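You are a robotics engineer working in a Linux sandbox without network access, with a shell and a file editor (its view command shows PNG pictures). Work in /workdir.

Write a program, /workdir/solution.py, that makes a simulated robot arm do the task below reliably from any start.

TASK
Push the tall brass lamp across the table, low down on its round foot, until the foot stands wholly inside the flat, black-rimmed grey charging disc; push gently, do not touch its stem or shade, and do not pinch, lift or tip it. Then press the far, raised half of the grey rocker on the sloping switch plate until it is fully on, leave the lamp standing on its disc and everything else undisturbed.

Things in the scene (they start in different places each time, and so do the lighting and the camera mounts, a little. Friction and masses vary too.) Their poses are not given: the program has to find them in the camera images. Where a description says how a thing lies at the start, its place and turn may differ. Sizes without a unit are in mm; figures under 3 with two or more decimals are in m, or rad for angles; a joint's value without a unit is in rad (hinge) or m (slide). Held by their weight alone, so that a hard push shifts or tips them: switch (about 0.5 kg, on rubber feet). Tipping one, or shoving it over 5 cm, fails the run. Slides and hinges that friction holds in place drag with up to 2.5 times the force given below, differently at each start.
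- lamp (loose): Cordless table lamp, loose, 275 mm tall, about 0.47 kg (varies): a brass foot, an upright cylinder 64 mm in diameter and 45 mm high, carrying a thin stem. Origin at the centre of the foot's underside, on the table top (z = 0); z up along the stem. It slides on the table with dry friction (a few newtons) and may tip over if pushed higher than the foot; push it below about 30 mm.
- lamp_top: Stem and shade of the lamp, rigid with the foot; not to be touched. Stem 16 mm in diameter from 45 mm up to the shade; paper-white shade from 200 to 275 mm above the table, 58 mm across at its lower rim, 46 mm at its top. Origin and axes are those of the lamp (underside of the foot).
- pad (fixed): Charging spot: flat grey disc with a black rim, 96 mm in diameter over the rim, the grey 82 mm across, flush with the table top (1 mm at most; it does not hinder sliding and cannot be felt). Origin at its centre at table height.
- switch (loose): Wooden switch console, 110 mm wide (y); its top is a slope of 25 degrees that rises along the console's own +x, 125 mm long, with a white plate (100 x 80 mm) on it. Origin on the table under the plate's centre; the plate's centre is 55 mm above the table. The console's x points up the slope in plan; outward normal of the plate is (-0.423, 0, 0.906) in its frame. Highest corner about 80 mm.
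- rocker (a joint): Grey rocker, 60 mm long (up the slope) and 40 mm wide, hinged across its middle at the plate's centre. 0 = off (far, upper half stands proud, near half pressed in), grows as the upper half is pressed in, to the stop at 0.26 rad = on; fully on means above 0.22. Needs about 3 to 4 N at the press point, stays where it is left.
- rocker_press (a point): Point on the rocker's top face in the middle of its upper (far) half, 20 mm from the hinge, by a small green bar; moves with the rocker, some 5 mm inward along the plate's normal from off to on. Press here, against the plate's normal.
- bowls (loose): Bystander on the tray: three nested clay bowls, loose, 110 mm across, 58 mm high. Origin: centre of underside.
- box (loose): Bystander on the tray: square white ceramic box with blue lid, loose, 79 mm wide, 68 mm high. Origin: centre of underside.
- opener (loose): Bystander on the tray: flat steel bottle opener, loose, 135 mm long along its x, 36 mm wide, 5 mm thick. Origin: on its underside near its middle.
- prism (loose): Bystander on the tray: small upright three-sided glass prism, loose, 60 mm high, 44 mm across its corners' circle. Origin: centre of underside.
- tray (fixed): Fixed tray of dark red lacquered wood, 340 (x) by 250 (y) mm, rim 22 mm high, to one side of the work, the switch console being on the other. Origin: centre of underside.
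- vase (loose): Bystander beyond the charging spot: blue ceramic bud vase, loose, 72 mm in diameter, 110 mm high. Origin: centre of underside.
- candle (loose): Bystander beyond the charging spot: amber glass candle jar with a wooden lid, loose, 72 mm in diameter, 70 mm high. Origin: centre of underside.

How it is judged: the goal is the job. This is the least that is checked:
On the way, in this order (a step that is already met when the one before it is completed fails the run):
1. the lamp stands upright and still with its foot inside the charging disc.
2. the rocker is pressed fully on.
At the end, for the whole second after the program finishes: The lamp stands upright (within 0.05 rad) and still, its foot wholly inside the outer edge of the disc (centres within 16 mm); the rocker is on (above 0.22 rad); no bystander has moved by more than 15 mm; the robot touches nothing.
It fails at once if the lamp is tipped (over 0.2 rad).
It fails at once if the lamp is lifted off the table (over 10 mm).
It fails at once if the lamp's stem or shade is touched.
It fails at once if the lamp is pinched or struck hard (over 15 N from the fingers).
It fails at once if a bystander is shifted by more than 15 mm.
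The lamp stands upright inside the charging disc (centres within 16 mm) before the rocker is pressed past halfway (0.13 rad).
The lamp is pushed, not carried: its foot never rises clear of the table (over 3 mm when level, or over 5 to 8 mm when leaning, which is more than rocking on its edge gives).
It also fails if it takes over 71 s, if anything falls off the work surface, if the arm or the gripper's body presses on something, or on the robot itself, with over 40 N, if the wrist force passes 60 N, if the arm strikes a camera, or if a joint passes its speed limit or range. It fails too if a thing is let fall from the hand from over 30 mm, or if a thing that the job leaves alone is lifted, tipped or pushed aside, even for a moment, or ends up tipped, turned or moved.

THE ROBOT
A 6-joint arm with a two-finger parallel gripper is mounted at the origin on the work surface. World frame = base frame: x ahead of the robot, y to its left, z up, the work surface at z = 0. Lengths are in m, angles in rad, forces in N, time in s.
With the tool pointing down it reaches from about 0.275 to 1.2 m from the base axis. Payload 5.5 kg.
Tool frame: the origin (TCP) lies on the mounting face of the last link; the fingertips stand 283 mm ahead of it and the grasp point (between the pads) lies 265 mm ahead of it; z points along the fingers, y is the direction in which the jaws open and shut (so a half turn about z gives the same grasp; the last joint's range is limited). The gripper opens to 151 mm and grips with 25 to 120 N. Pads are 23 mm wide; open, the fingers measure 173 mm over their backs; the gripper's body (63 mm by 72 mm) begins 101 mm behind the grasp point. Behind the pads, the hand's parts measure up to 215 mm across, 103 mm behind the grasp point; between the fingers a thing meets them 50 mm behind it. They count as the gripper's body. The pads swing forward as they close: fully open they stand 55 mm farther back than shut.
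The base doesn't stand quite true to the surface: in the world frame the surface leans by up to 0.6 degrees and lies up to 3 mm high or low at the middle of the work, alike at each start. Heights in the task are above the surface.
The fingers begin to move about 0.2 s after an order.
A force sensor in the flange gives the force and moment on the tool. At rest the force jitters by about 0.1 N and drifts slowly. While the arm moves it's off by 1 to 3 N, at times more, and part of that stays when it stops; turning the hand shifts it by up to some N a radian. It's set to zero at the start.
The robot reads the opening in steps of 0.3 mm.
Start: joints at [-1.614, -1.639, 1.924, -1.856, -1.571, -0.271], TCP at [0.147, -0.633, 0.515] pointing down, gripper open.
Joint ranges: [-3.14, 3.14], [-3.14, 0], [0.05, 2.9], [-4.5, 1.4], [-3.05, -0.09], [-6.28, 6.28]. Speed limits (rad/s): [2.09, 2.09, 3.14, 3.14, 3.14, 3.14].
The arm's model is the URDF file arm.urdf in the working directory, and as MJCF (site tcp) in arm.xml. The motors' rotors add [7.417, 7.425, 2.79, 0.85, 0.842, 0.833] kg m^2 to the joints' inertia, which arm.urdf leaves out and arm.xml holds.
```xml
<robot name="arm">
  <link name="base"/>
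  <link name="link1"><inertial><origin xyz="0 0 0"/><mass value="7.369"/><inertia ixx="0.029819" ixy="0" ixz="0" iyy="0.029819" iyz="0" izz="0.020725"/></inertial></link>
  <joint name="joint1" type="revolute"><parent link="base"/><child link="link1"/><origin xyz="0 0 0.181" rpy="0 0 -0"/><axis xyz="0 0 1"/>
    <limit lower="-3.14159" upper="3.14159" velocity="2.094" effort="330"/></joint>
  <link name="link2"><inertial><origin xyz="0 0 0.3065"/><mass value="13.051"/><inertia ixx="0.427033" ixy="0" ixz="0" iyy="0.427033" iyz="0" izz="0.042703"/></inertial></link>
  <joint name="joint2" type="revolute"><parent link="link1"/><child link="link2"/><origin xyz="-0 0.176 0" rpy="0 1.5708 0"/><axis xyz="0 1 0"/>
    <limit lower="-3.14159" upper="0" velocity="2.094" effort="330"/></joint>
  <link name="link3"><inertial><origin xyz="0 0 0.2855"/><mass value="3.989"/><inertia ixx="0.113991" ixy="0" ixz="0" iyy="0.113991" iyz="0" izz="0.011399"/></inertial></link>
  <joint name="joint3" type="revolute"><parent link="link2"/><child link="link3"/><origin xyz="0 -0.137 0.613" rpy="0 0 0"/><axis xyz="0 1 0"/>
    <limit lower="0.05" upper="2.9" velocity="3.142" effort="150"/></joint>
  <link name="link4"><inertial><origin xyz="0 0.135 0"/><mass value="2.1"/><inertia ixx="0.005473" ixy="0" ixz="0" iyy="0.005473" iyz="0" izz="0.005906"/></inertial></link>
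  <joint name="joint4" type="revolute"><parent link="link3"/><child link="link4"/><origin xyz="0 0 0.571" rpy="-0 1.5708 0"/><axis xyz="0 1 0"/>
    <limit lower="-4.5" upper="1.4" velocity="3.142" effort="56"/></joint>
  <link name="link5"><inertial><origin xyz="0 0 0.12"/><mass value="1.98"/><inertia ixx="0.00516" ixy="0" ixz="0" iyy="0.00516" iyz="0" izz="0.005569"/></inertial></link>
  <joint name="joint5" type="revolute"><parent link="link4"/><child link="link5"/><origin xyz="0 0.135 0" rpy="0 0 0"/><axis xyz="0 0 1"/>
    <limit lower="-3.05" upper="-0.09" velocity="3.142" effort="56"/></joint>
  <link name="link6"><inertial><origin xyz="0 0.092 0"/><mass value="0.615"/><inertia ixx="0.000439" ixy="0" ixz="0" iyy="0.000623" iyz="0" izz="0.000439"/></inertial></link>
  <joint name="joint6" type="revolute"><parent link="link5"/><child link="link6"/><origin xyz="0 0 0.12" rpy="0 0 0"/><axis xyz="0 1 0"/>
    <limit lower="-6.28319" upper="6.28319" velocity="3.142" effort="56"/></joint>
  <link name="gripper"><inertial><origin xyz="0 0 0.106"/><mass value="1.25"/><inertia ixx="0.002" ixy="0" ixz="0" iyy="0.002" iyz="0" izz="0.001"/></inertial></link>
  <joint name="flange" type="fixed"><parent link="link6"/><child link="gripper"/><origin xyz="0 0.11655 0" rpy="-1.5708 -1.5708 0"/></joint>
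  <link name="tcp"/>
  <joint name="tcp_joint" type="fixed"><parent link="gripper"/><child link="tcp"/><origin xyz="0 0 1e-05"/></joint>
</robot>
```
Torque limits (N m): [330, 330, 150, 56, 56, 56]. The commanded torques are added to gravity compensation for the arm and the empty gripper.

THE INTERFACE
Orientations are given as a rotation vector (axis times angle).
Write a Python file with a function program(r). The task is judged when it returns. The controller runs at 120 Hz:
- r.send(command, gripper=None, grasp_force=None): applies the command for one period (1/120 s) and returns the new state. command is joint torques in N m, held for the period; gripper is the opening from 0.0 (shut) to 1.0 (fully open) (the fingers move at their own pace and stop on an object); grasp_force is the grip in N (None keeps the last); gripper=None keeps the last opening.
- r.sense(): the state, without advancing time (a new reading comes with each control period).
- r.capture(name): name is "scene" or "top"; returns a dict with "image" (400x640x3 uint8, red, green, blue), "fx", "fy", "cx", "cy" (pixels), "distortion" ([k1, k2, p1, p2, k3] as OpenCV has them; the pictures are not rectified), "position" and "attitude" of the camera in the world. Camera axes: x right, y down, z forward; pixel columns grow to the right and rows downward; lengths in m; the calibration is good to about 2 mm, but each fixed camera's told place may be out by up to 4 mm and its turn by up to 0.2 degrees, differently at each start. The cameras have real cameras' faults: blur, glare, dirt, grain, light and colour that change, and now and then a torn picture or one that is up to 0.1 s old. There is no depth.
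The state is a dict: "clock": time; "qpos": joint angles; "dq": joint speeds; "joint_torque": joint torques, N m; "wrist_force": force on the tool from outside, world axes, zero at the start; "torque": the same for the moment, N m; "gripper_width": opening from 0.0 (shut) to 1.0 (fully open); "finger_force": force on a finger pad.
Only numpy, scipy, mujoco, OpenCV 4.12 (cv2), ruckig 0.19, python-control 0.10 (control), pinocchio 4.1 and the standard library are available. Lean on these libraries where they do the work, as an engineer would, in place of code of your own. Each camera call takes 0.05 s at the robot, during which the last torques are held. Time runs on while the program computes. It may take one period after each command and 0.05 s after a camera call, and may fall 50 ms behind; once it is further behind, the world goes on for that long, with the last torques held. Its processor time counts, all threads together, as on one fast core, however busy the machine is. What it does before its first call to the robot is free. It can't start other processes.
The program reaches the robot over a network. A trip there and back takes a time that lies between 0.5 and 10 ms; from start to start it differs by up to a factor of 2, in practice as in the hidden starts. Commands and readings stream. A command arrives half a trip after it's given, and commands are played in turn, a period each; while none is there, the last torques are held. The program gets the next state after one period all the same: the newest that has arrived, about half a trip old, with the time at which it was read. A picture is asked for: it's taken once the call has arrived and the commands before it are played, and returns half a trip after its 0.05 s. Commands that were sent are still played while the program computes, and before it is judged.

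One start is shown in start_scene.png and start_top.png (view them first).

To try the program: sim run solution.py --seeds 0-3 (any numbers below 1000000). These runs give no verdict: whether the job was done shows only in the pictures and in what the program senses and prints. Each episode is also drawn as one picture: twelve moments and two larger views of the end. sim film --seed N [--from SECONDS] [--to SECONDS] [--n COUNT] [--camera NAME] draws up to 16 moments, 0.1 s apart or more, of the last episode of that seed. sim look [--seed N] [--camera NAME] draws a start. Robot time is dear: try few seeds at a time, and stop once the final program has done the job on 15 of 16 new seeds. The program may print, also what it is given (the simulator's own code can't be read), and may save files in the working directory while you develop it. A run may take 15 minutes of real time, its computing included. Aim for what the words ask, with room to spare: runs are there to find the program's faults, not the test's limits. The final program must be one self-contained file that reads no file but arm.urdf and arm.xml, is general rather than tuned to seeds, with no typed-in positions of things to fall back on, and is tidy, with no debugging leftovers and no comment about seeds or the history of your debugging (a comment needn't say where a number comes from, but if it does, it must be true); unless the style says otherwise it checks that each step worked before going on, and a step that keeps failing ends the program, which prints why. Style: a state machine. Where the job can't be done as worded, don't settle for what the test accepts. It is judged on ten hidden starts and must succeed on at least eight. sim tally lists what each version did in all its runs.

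View /workdir/start_scene.png

View /workdir/start_top.png

```bash
cd /workdir; ls -la; cat arm.xml; sim --help; nproc; python -V
```

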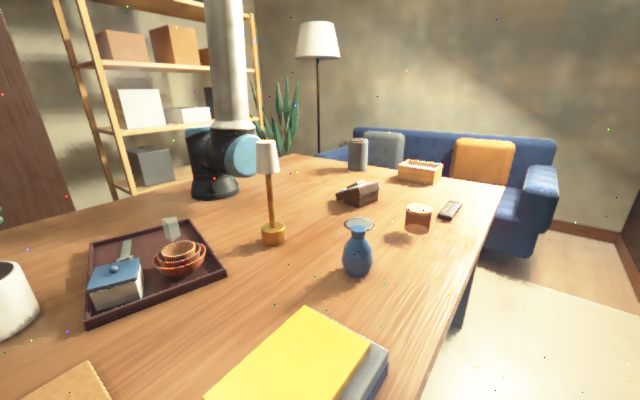

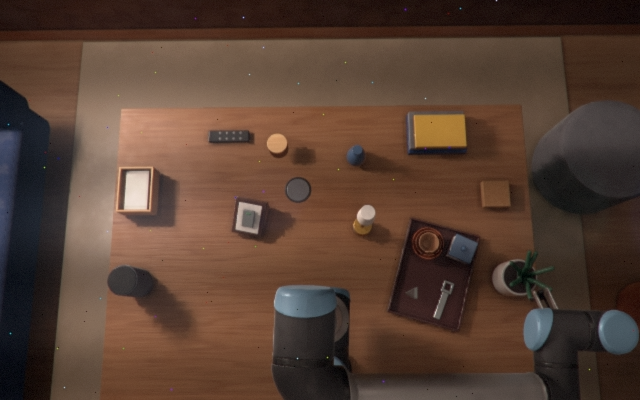

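```text
total 628
drwxr-xr-x  3 agent agent   4096 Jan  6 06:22 .
drwxr-xr-x 23 root  root    4096 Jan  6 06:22 ..
-rw-r--r--  1 agent agent   2861 Jan  1  1970 arm.urdf
-rw-r--r--  1 agent agent   1915 Jan  1  1970 arm.xml
drwxr-xr-x  2 agent agent   4096 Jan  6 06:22 pics
-rw-r--r--  1 agent agent 292013 Jan  1  1970 start_scene.png
-rw-r--r--  1 agent agent 326242 Jan  1  1970 start_top.png
<mujoco model="arm">
  <compiler angle="radian" eulerseq="XYZ"/>
  <worldbody>
    <body name="link1" pos="0 0 0.181" euler="0 0 -0">
      <joint name="joint1" axis="0 0 1" range="-3.14159 3.14159" armature="7.42"/>
      <inertial pos="0 0 0" mass="7.369" fullinertia="0.029819 0.029819 0.020725 0 0 0"/>
      <body name="link2" pos="-0 0.176 0" euler="0 1.5708 0">
        <joint name="joint2" axis="0 1 0" range="-3.14159 0" armature="7.43"/>
        <inertial pos="0 0 0.3065" mass="13.051" fullinertia="0.427033 0.427033 0.042703 0 0 0"/>
        <body name="link3" pos="0 -0.137 0.613" euler="0 0 0">
          <joint name="joint3" axis="0 1 0" range="0.05 2.9" armature="2.79"/>
          <inertial pos="0 0 0.2855" mass="3.989" fullinertia="0.113991 0.113991 0.011399 0 0 0"/>
          <body name="link4" pos="0 0 0.571" euler="-0 1.5708 0">
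            <joint name="joint4" axis="0 1 0" range="-4.5 1.4" armature="0.85"/>
            <inertial pos="0 0.135 0" mass="2.1" fullinertia="0.005473 0.005473 0.005906 0 0 0"/>
            <body name="link5" pos="0 0.135 0" euler="0 0 0">
              <joint name="joint5" axis="0 0 1" range="-3.05 -0.09" armature="0.842"/>
              <inertial pos="0 0 0.12" mass="1.98" fullinertia="0.00516 0.00516 0.005569 0 0 0"/>
              <body name="link6" pos="0 0 0.12" euler="0 0 0">
                <joint name="joint6" axis="0 1 0" range="-6.28319 6.28319" armature="0.833"/>
                <inertial pos="0 0.092 0" mass="0.615" fullinertia="0.000439 0.000623 0.000439 0 0 0"/>
                <body name="gripper" pos="0 0.11655 0" euler="-1.5708 -1.5708 0">
                  <inertial pos="0 0 0.106" mass="1.25" diaginertia="0.002 0.002 0.001"/>
                  <site name="tcp" pos="0 0 1e-05"/>
                </body>
              </body>
            </body>
          </body>
        </body>
      </body>
    </body>
  </worldbody>
</mujoco>usage: sim [-h] {run,look,film,tally} ...

positional arguments:
  {run,look,film,tally}

options:
  -h, --help            show this help message and exit
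4
Python 3.13.15
```

```bash
cd /workdir; for c in run look film tally; do sim $c --help; done; ls pics; sim tally
```

```text
usage: sim run [-h] [--seeds SEEDS] [--film] program

positional arguments:
  program

options:
  -h, --help     show this help message and exit
  --seeds SEEDS
  --film
usage: sim look [-h] [--seed SEED] [--camera CAMERA]

options:
  -h, --help       show this help message and exit
  --seed SEED
  --camera CAMERA
usage: sim film [-h] [--seed SEED] [--from START] [--to STOP] [--n N]
                [--camera CAMERA]

options:
  -h, --help       show this help message and exit
  --seed SEED
  --from START
  --to STOP
  --n N
  --camera CAMERA
usage: sim tally [-h] [program]

positional arguments:
  program

options:
  -h, --help  show this help message and exit
no runs yet
```

```bash
cd /workdir; time sim look --seed 1; sim look --seed 2 --camera top; sim look --seed 2 --camera xx; ls -la pics
```

```text
picture: /workdir/pics/look_1.png
picture: /workdir/pics/look_2.png
total 688
drwxr-xr-x 2 agent agent   4096 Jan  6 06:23 .
drwxr-xr-x 3 agent agent   4096 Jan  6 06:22 ..
-rw-r--r-- 1 agent agent 275667 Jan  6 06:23 look_1.png
-rw-r--r-- 1 agent agent 416442 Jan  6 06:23 look_2.png

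real	0m5.654s
user	0m0.063s
sys	0m0.027s
refused: cameras: scene, top
```

View /workdir/pics/look_1.png

View /workdir/pics/look_2.png

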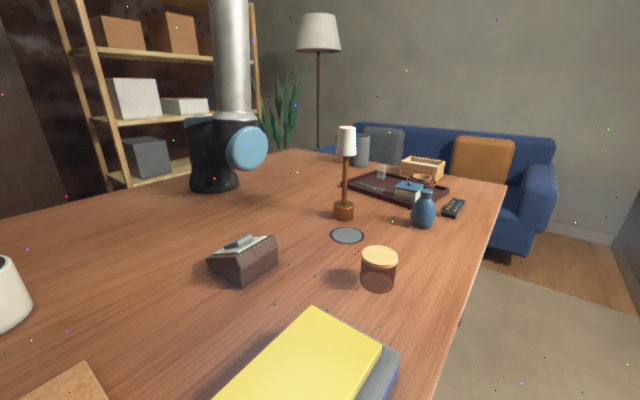

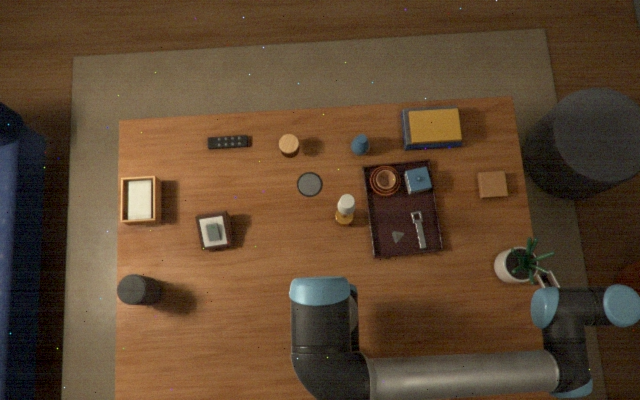

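```bash
cd /workdir; mkdir -p dev data; cat > dev/grab.py <<'E'
import numpy as np, pickle, os, time
def program(r):
    s=r.sense(); q0=np.array(s['qpos']); out={'scene':[], 'top':[], 's':[s]}
    for i in range(5):
        for n in ('scene','top'):
            out[n].append(r.capture(n))
            s=r.sense()
            s=r.send(np.array([300,300,150,30,30,30])*(q0-s['qpos'])-np.array([30,30,15,3,3,3])*np.array(s['dq']))
            out['s'].append(s)
    k=len(os.listdir('/workdir/data'))
    pickle.dump(out,open('/workdir/data/g_%d.pkl'%time.time_ns(),'wb'))
    for n in ('scene','top'): print({k:v for k,v in out[n][0].items() if k!='image'})
    print(s)
E
time sim run dev/grab.py --seeds 0-3; ls -la data pics
```

```text
seed 0: ran (1.92 s)
  peaks (forces smoothed over 0.04 s; joint_speed as a share of its limit): {'wrist_N': 0.51, 'joint_speed': 0.0}
  printed:
    {'fx': 276.77777777777777, 'fy': 276.77777777777777, 'cx': 319.5, 'cy': 199.5, 'distortion': array([0.0016, 0.    , 0.    , 0.    , 0.    ]), 'position': array([ 0.96792331, -0.57171115,  0.42122774]), 'attitude': array([-1.93653518, -0.66784877,  0.40961739])}
    {'fx': 507.7777777777778, 'fy': 507.7777777777778, 'cx': 325.94444444444446, 'cy': 210.83333333333331, 'distortion': array([-0.0038,  0.    ,  0.    ,  0.    ,  0.    ]), 'position': array([0.1675593 , 0.00287858, 1.78127906]), 'attitude': array([-2.09325849,  2.13144241, -0.22742047])}
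    {'clock': 0.625, 'qpos': array([-1.61397885, -1.63837608,  1.92517032, -1.85608223, -1.57072042,
           -0.27106624]), 'dq': array([0.0004926 , 0.00089348, 0.00052057, 0.00108832, 0.00037738,
           0.00142393]), 'joint_torque': array([-2.27900262e-01, -4.08422403e+01, -4.71238966e+01, -4.50007417e+00,
           -3.14133119e-02, -1.57382469e-02]), 'wrist_force': array([-0.23487184, -0.32595613, -0.14553857]), 'torque': array([-0.01579153,  0.00735661, -0.00221797]), 'finger_force': 0.0, 'gripper_width': 1.0003713527851459}
seed 1: ran (1.92 s)
  peaks (forces smoothed over 0.04 s; joint_speed as a share of its limit): {'wrist_N': 0.52, 'joint_speed': 0.0}
  printed:
    {'fx': 276.77777777777777, 'fy': 276.77777777777777, 'cx': 319.5, 'cy': 199.5, 'distortion': array([0.0016, 0.    , 0.    , 0.    , 0.    ]), 'position': array([ 0.97016627, -0.59387568,  0.38488768]), 'attitude': array([-1.89042197, -0.63733669,  0.40523542])}
    {'fx': 507.7777777777778, 'fy': 507.7777777777778, 'cx': 325.94444444444446, 'cy': 210.83333333333331, 'distortion': array([-0.0038,  0.    ,  0.    ,  0.    ,  0.    ]), 'position': array([0.15233175, 0.01279939, 1.80375044]), 'attitude': array([-2.07133439,  2.14370235, -0.22737802])}
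    {'clock': 0.6167, 'qpos': array([-1.61394601, -1.63830579,  1.92501788, -1.85587367, -1.57069378,
           -0.27098618]), 'dq': array([-0.00042035,  0.00050307, -0.00042857, -0.00081209, -0.00068489,
            0.00014343]), 'joint_torque': array([-2.49467924e-01, -4.08987598e+01, -4.70903272e+01, -4.49832733e+00,
           -2.62743669e-02, -1.20960514e-02]), 'wrist_force': array([0.03323042, 0.03611501, 0.16359737]), 'torque': array([ 0.00421376, -0.002892  , -0.00420007]), 'finger_force': 0.0, 'gripper_width': 1.0003713527851459}
seed 2: ran (1.92 s)
  peaks (forces smoothed over 0.04 s; joint_speed as a share of its limit): {'wrist_N': 0.53, 'joint_speed': 0.0}
  printed:
    {'fx': 276.77777777777777, 'fy': 276.77777777777777, 'cx': 319.5, 'cy': 199.5, 'distortion': array([0.0016, 0.    , 0.    , 0.    , 0.    ]), 'position': array([ 0.98797778, -0.56722139,  0.40913223]), 'attitude': array([-1.93651381, -0.66389346,  0.4444284 ])}
    {'fx': 507.7777777777778, 'fy': 507.7777777777778, 'cx': 325.94444444444446, 'cy': 210.83333333333331, 'distortion': array([-0.0038,  0.    ,  0.    ,  0.    ,  0.    ]), 'position': array([0.16198126, 0.03072524, 1.8068269 ]), 'attitude': array([-2.04345435,  2.18425281, -0.2413515 ])}
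    {'clock': 0.6167, 'qpos': array([-1.61393637, -1.63830786,  1.92507329, -1.85583351, -1.57083598,
           -0.2710341 ]), 'dq': array([ 0.00164515, -0.00175118,  0.00086168, -0.00188362, -0.00294201,
            0.00148197]), 'joint_torque': array([-2.64258535e-01, -4.08920293e+01, -4.71170733e+01, -4.51868776e+00,
           -1.75136526e-02, -4.59375327e-03]), 'wrist_force': array([0.15941765, 0.01928703, 0.03552312]), 'torque': array([ 0.00249445,  0.00482689, -0.0022871 ]), 'finger_force': 0.0, 'gripper_width': 1.0003713527851459}
seed 3: ran (1.91 s)
  peaks (forces smoothed over 0.04 s; joint_speed as a share of its limit): {'wrist_N': 0.5, 'joint_speed': 0.0}
  printed:
    {'fx': 276.77777777777777, 'fy': 276.77777777777777, 'cx': 319.5, 'cy': 199.5, 'distortion': array([0.0016, 0.    , 0.    , 0.    , 0.    ]), 'position': array([ 0.98654081, -0.58310849,  0.41032267]), 'attitude': array([-1.92988008, -0.66858379,  0.42317243])}
    {'fx': 507.7777777777778, 'fy': 507.7777777777778, 'cx': 325.94444444444446, 'cy': 210.83333333333331, 'distortion': array([-0.0038,  0.    ,  0.    ,  0.    ,  0.    ]), 'position': array([0.17523135, 0.01380901, 1.80835122]), 'attitude': array([-2.14482439,  2.09565112, -0.20473003])}
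    {'clock': 0.6083, 'qpos': array([-1.61387791, -1.63831992,  1.92519451, -1.85609726, -1.57080391,
           -0.27099627]), 'dq': array([ 0.0016915 ,  0.00152103, -0.0024005 ,  0.00042062,  0.00046299,
            0.00130641]), 'joint_torque': array([-2.49253798e-01, -4.08780978e+01, -4.71013707e+01, -4.50146821e+00,
           -2.38411285e-02,  6.39046903e-03]), 'wrist_force': array([-0.07540538, -0.14994921,  0.35900844]), 'torque': array([-0.00420895,  0.00052699, -0.00067405]), 'finger_force': 0.0, 'gripper_width': 1.0003713527851459}
seed 0 drawn, picture: /workdir/pics/film_4_0.png
seed 1 drawn, picture: /workdir/pics/film_4_1.png
seed 2 drawn, picture: /workdir/pics/film_4_2.png
seed 3 drawn, picture: /workdir/pics/film_4_3.png
4 run
data:
total 30040
drwxr-xr-x 2 agent agent    4096 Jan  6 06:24 .
drwxr-xr-x 5 agent agent    4096 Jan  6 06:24 ..
-rw-r--r-- 1 agent agent 7687647 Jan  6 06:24 g_1799216654790237943.pkl
-rw-r--r-- 1 agent agent 7687647 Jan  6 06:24 g_1799216655082989365.pkl
-rw-r--r-- 1 agent agent 7687647 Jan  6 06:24 g_1799216656892852918.pkl
-rw-r--r-- 1 agent agent 7687647 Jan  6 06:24 g_1799216657708580549.pkl

pics:
total 4904
drwxr-xr-x 2 agent agent    4096 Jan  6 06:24 .
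drwxr-xr-x 5 agent agent    4096 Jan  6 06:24 ..
-rw-r--r-- 1 agent agent 1080113 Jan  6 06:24 film_4_0.png
-rw-r--r-- 1 agent agent 1053216 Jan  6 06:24 film_4_1.png
-rw-r--r-- 1 agent agent 1096905 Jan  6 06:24 film_4_2.png
-rw-r--r-- 1 agent agent 1080824 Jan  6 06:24 film_4_3.png
-rw-r--r-- 1 agent agent  275667 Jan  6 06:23 look_1.png
-rw-r--r-- 1 agent agent  416442 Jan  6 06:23 look_2.png

real	0m25.250s
user	0m0.081s
sys	0m0.021s
```

View /workdir/pics/film_4_0.png

```bash
cd /workdir; cat > dev/ortho.py <<'E'
import numpy as np, pickle, glob, cv2
from scipy.spatial.transform import Rotation as Rot
def proj(c,P):
    R=Rot.from_rotvec(c['attitude']).as_matrix()
    p=(P-c['position'])@R
    x=p[...,:2]/p[...,2:]
    r2=(x**2).sum(-1,keepdims=True)
    x=x*(1+c['distortion'][0]*r2)
    return x*[c['fx'],c['fy']]+[c['cx'],c['cy']]
if __name__=='__main__':
  rows=[]
  for f in sorted(glob.glob('data/g_*.pkl')):
    d=pickle.load(open(f,'rb'))
    t=np.median([c['image'] for c in d['top']],0).astype(np.uint8)
    s=np.median([c['image'] for c in d['scene']],0).astype(np.uint8)
    a=cv2.resize(t[120:270,180:460],None,fx=3.5,fy=3.5,interpolation=cv2.INTER_CUBIC)
    b=cv2.resize(s[120:300,180:460],(int(280*525/180),525),interpolation=cv2.INTER_CUBIC)
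    rows.append(np.hstack([a,b]))
  cv2.imwrite('dev/a.png',np.vstack(rows[:2])[...,::-1])
  cv2.imwrite('dev/b.png',np.vstack(rows[2:4])[...,::-1])
E
python dev/ortho.py
```

View /workdir/dev/a.png

View /workdir/dev/b.png

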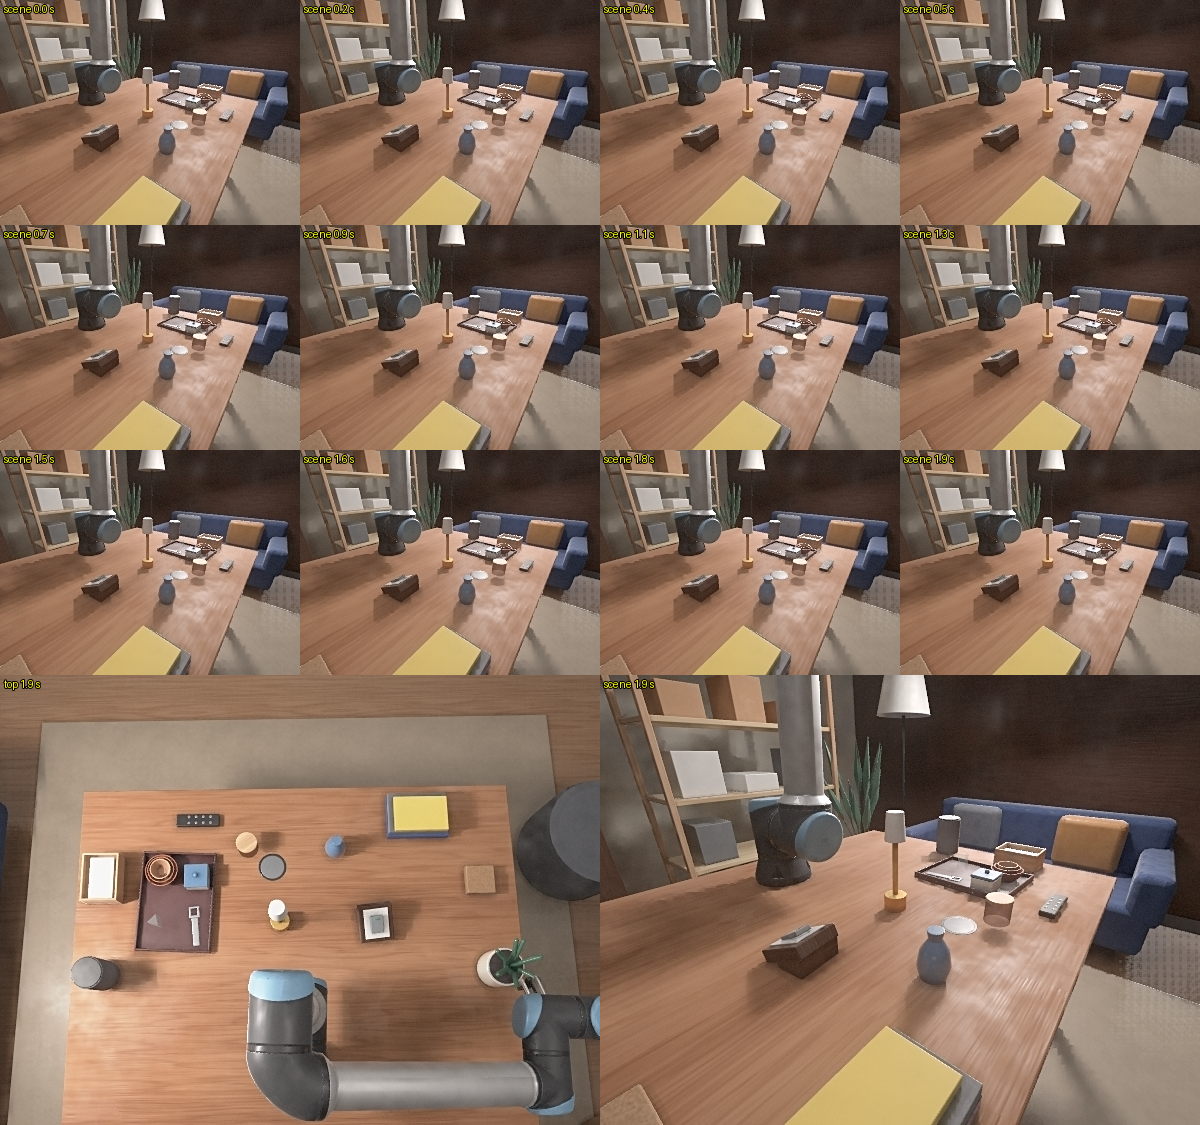

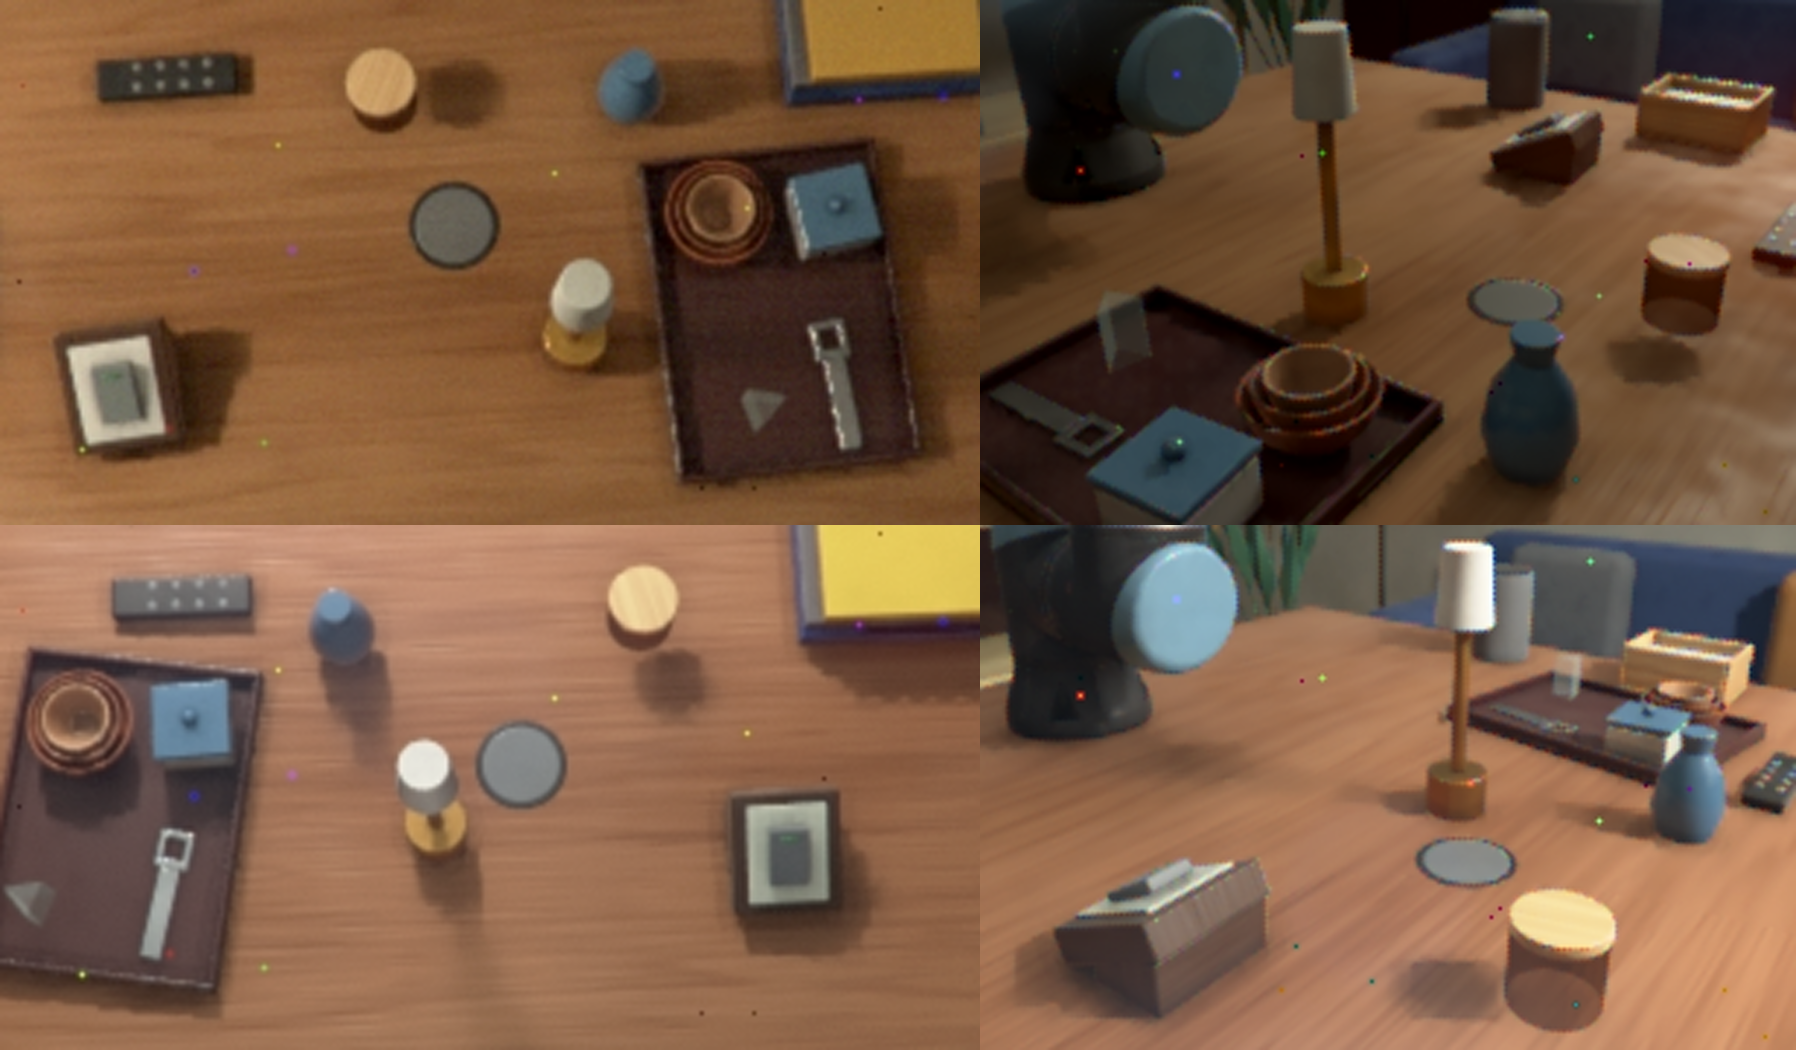

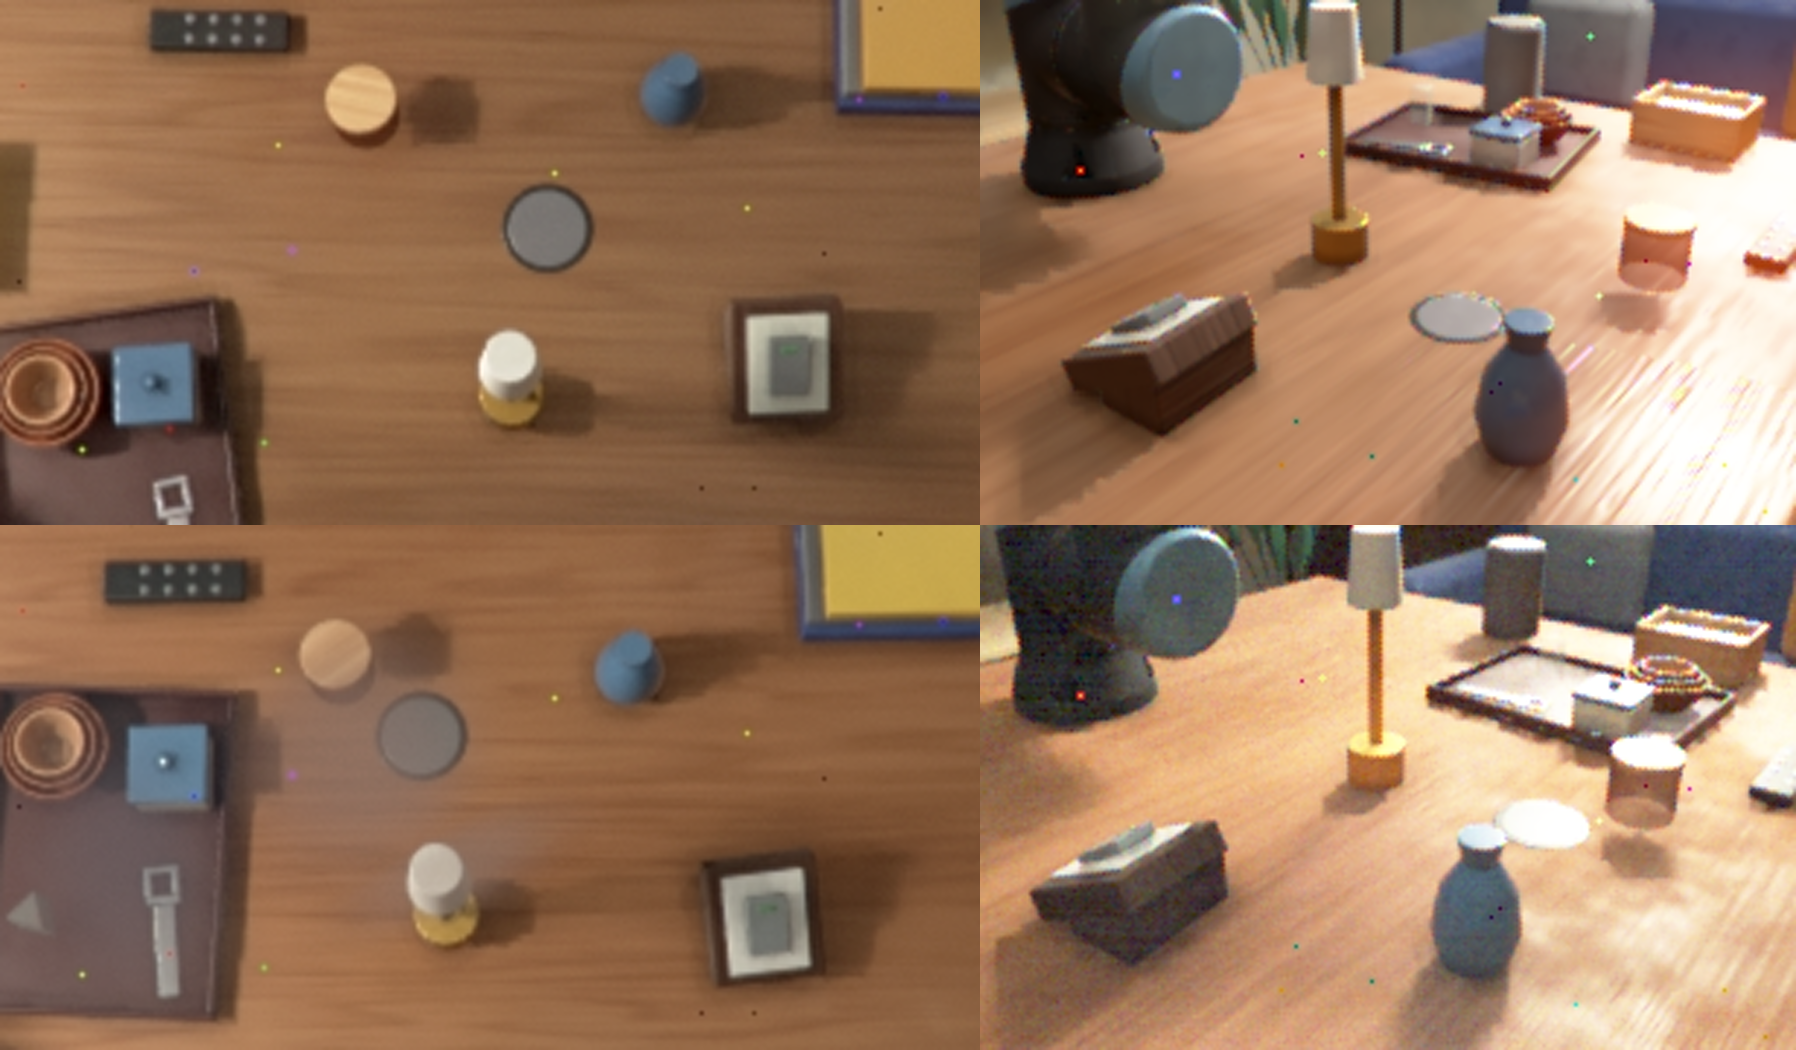

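```bash
cd /workdir; mkdir -p looks; for s in $(seq 4 39); do sim look --seed $s --camera top >/dev/null && mv pics/look_$s.png looks/top_$s.png; done; python - <<'E'
import cv2,numpy as np
ims=[cv2.resize(cv2.imread(f'looks/top_{s}.png')[110:310,160:490],None,fx=1,fy=1) for s in range(4,40)]
for s,i in zip(range(4,40),ims): cv2.putText(i,str(s),(3,14),0,.5,(255,255,255))
cv2.imwrite('dev/a.png',np.vstack([np.hstack(ims[i*6:i*6+6]) for i in range(6)]))
E
```

View /workdir/dev/a.png

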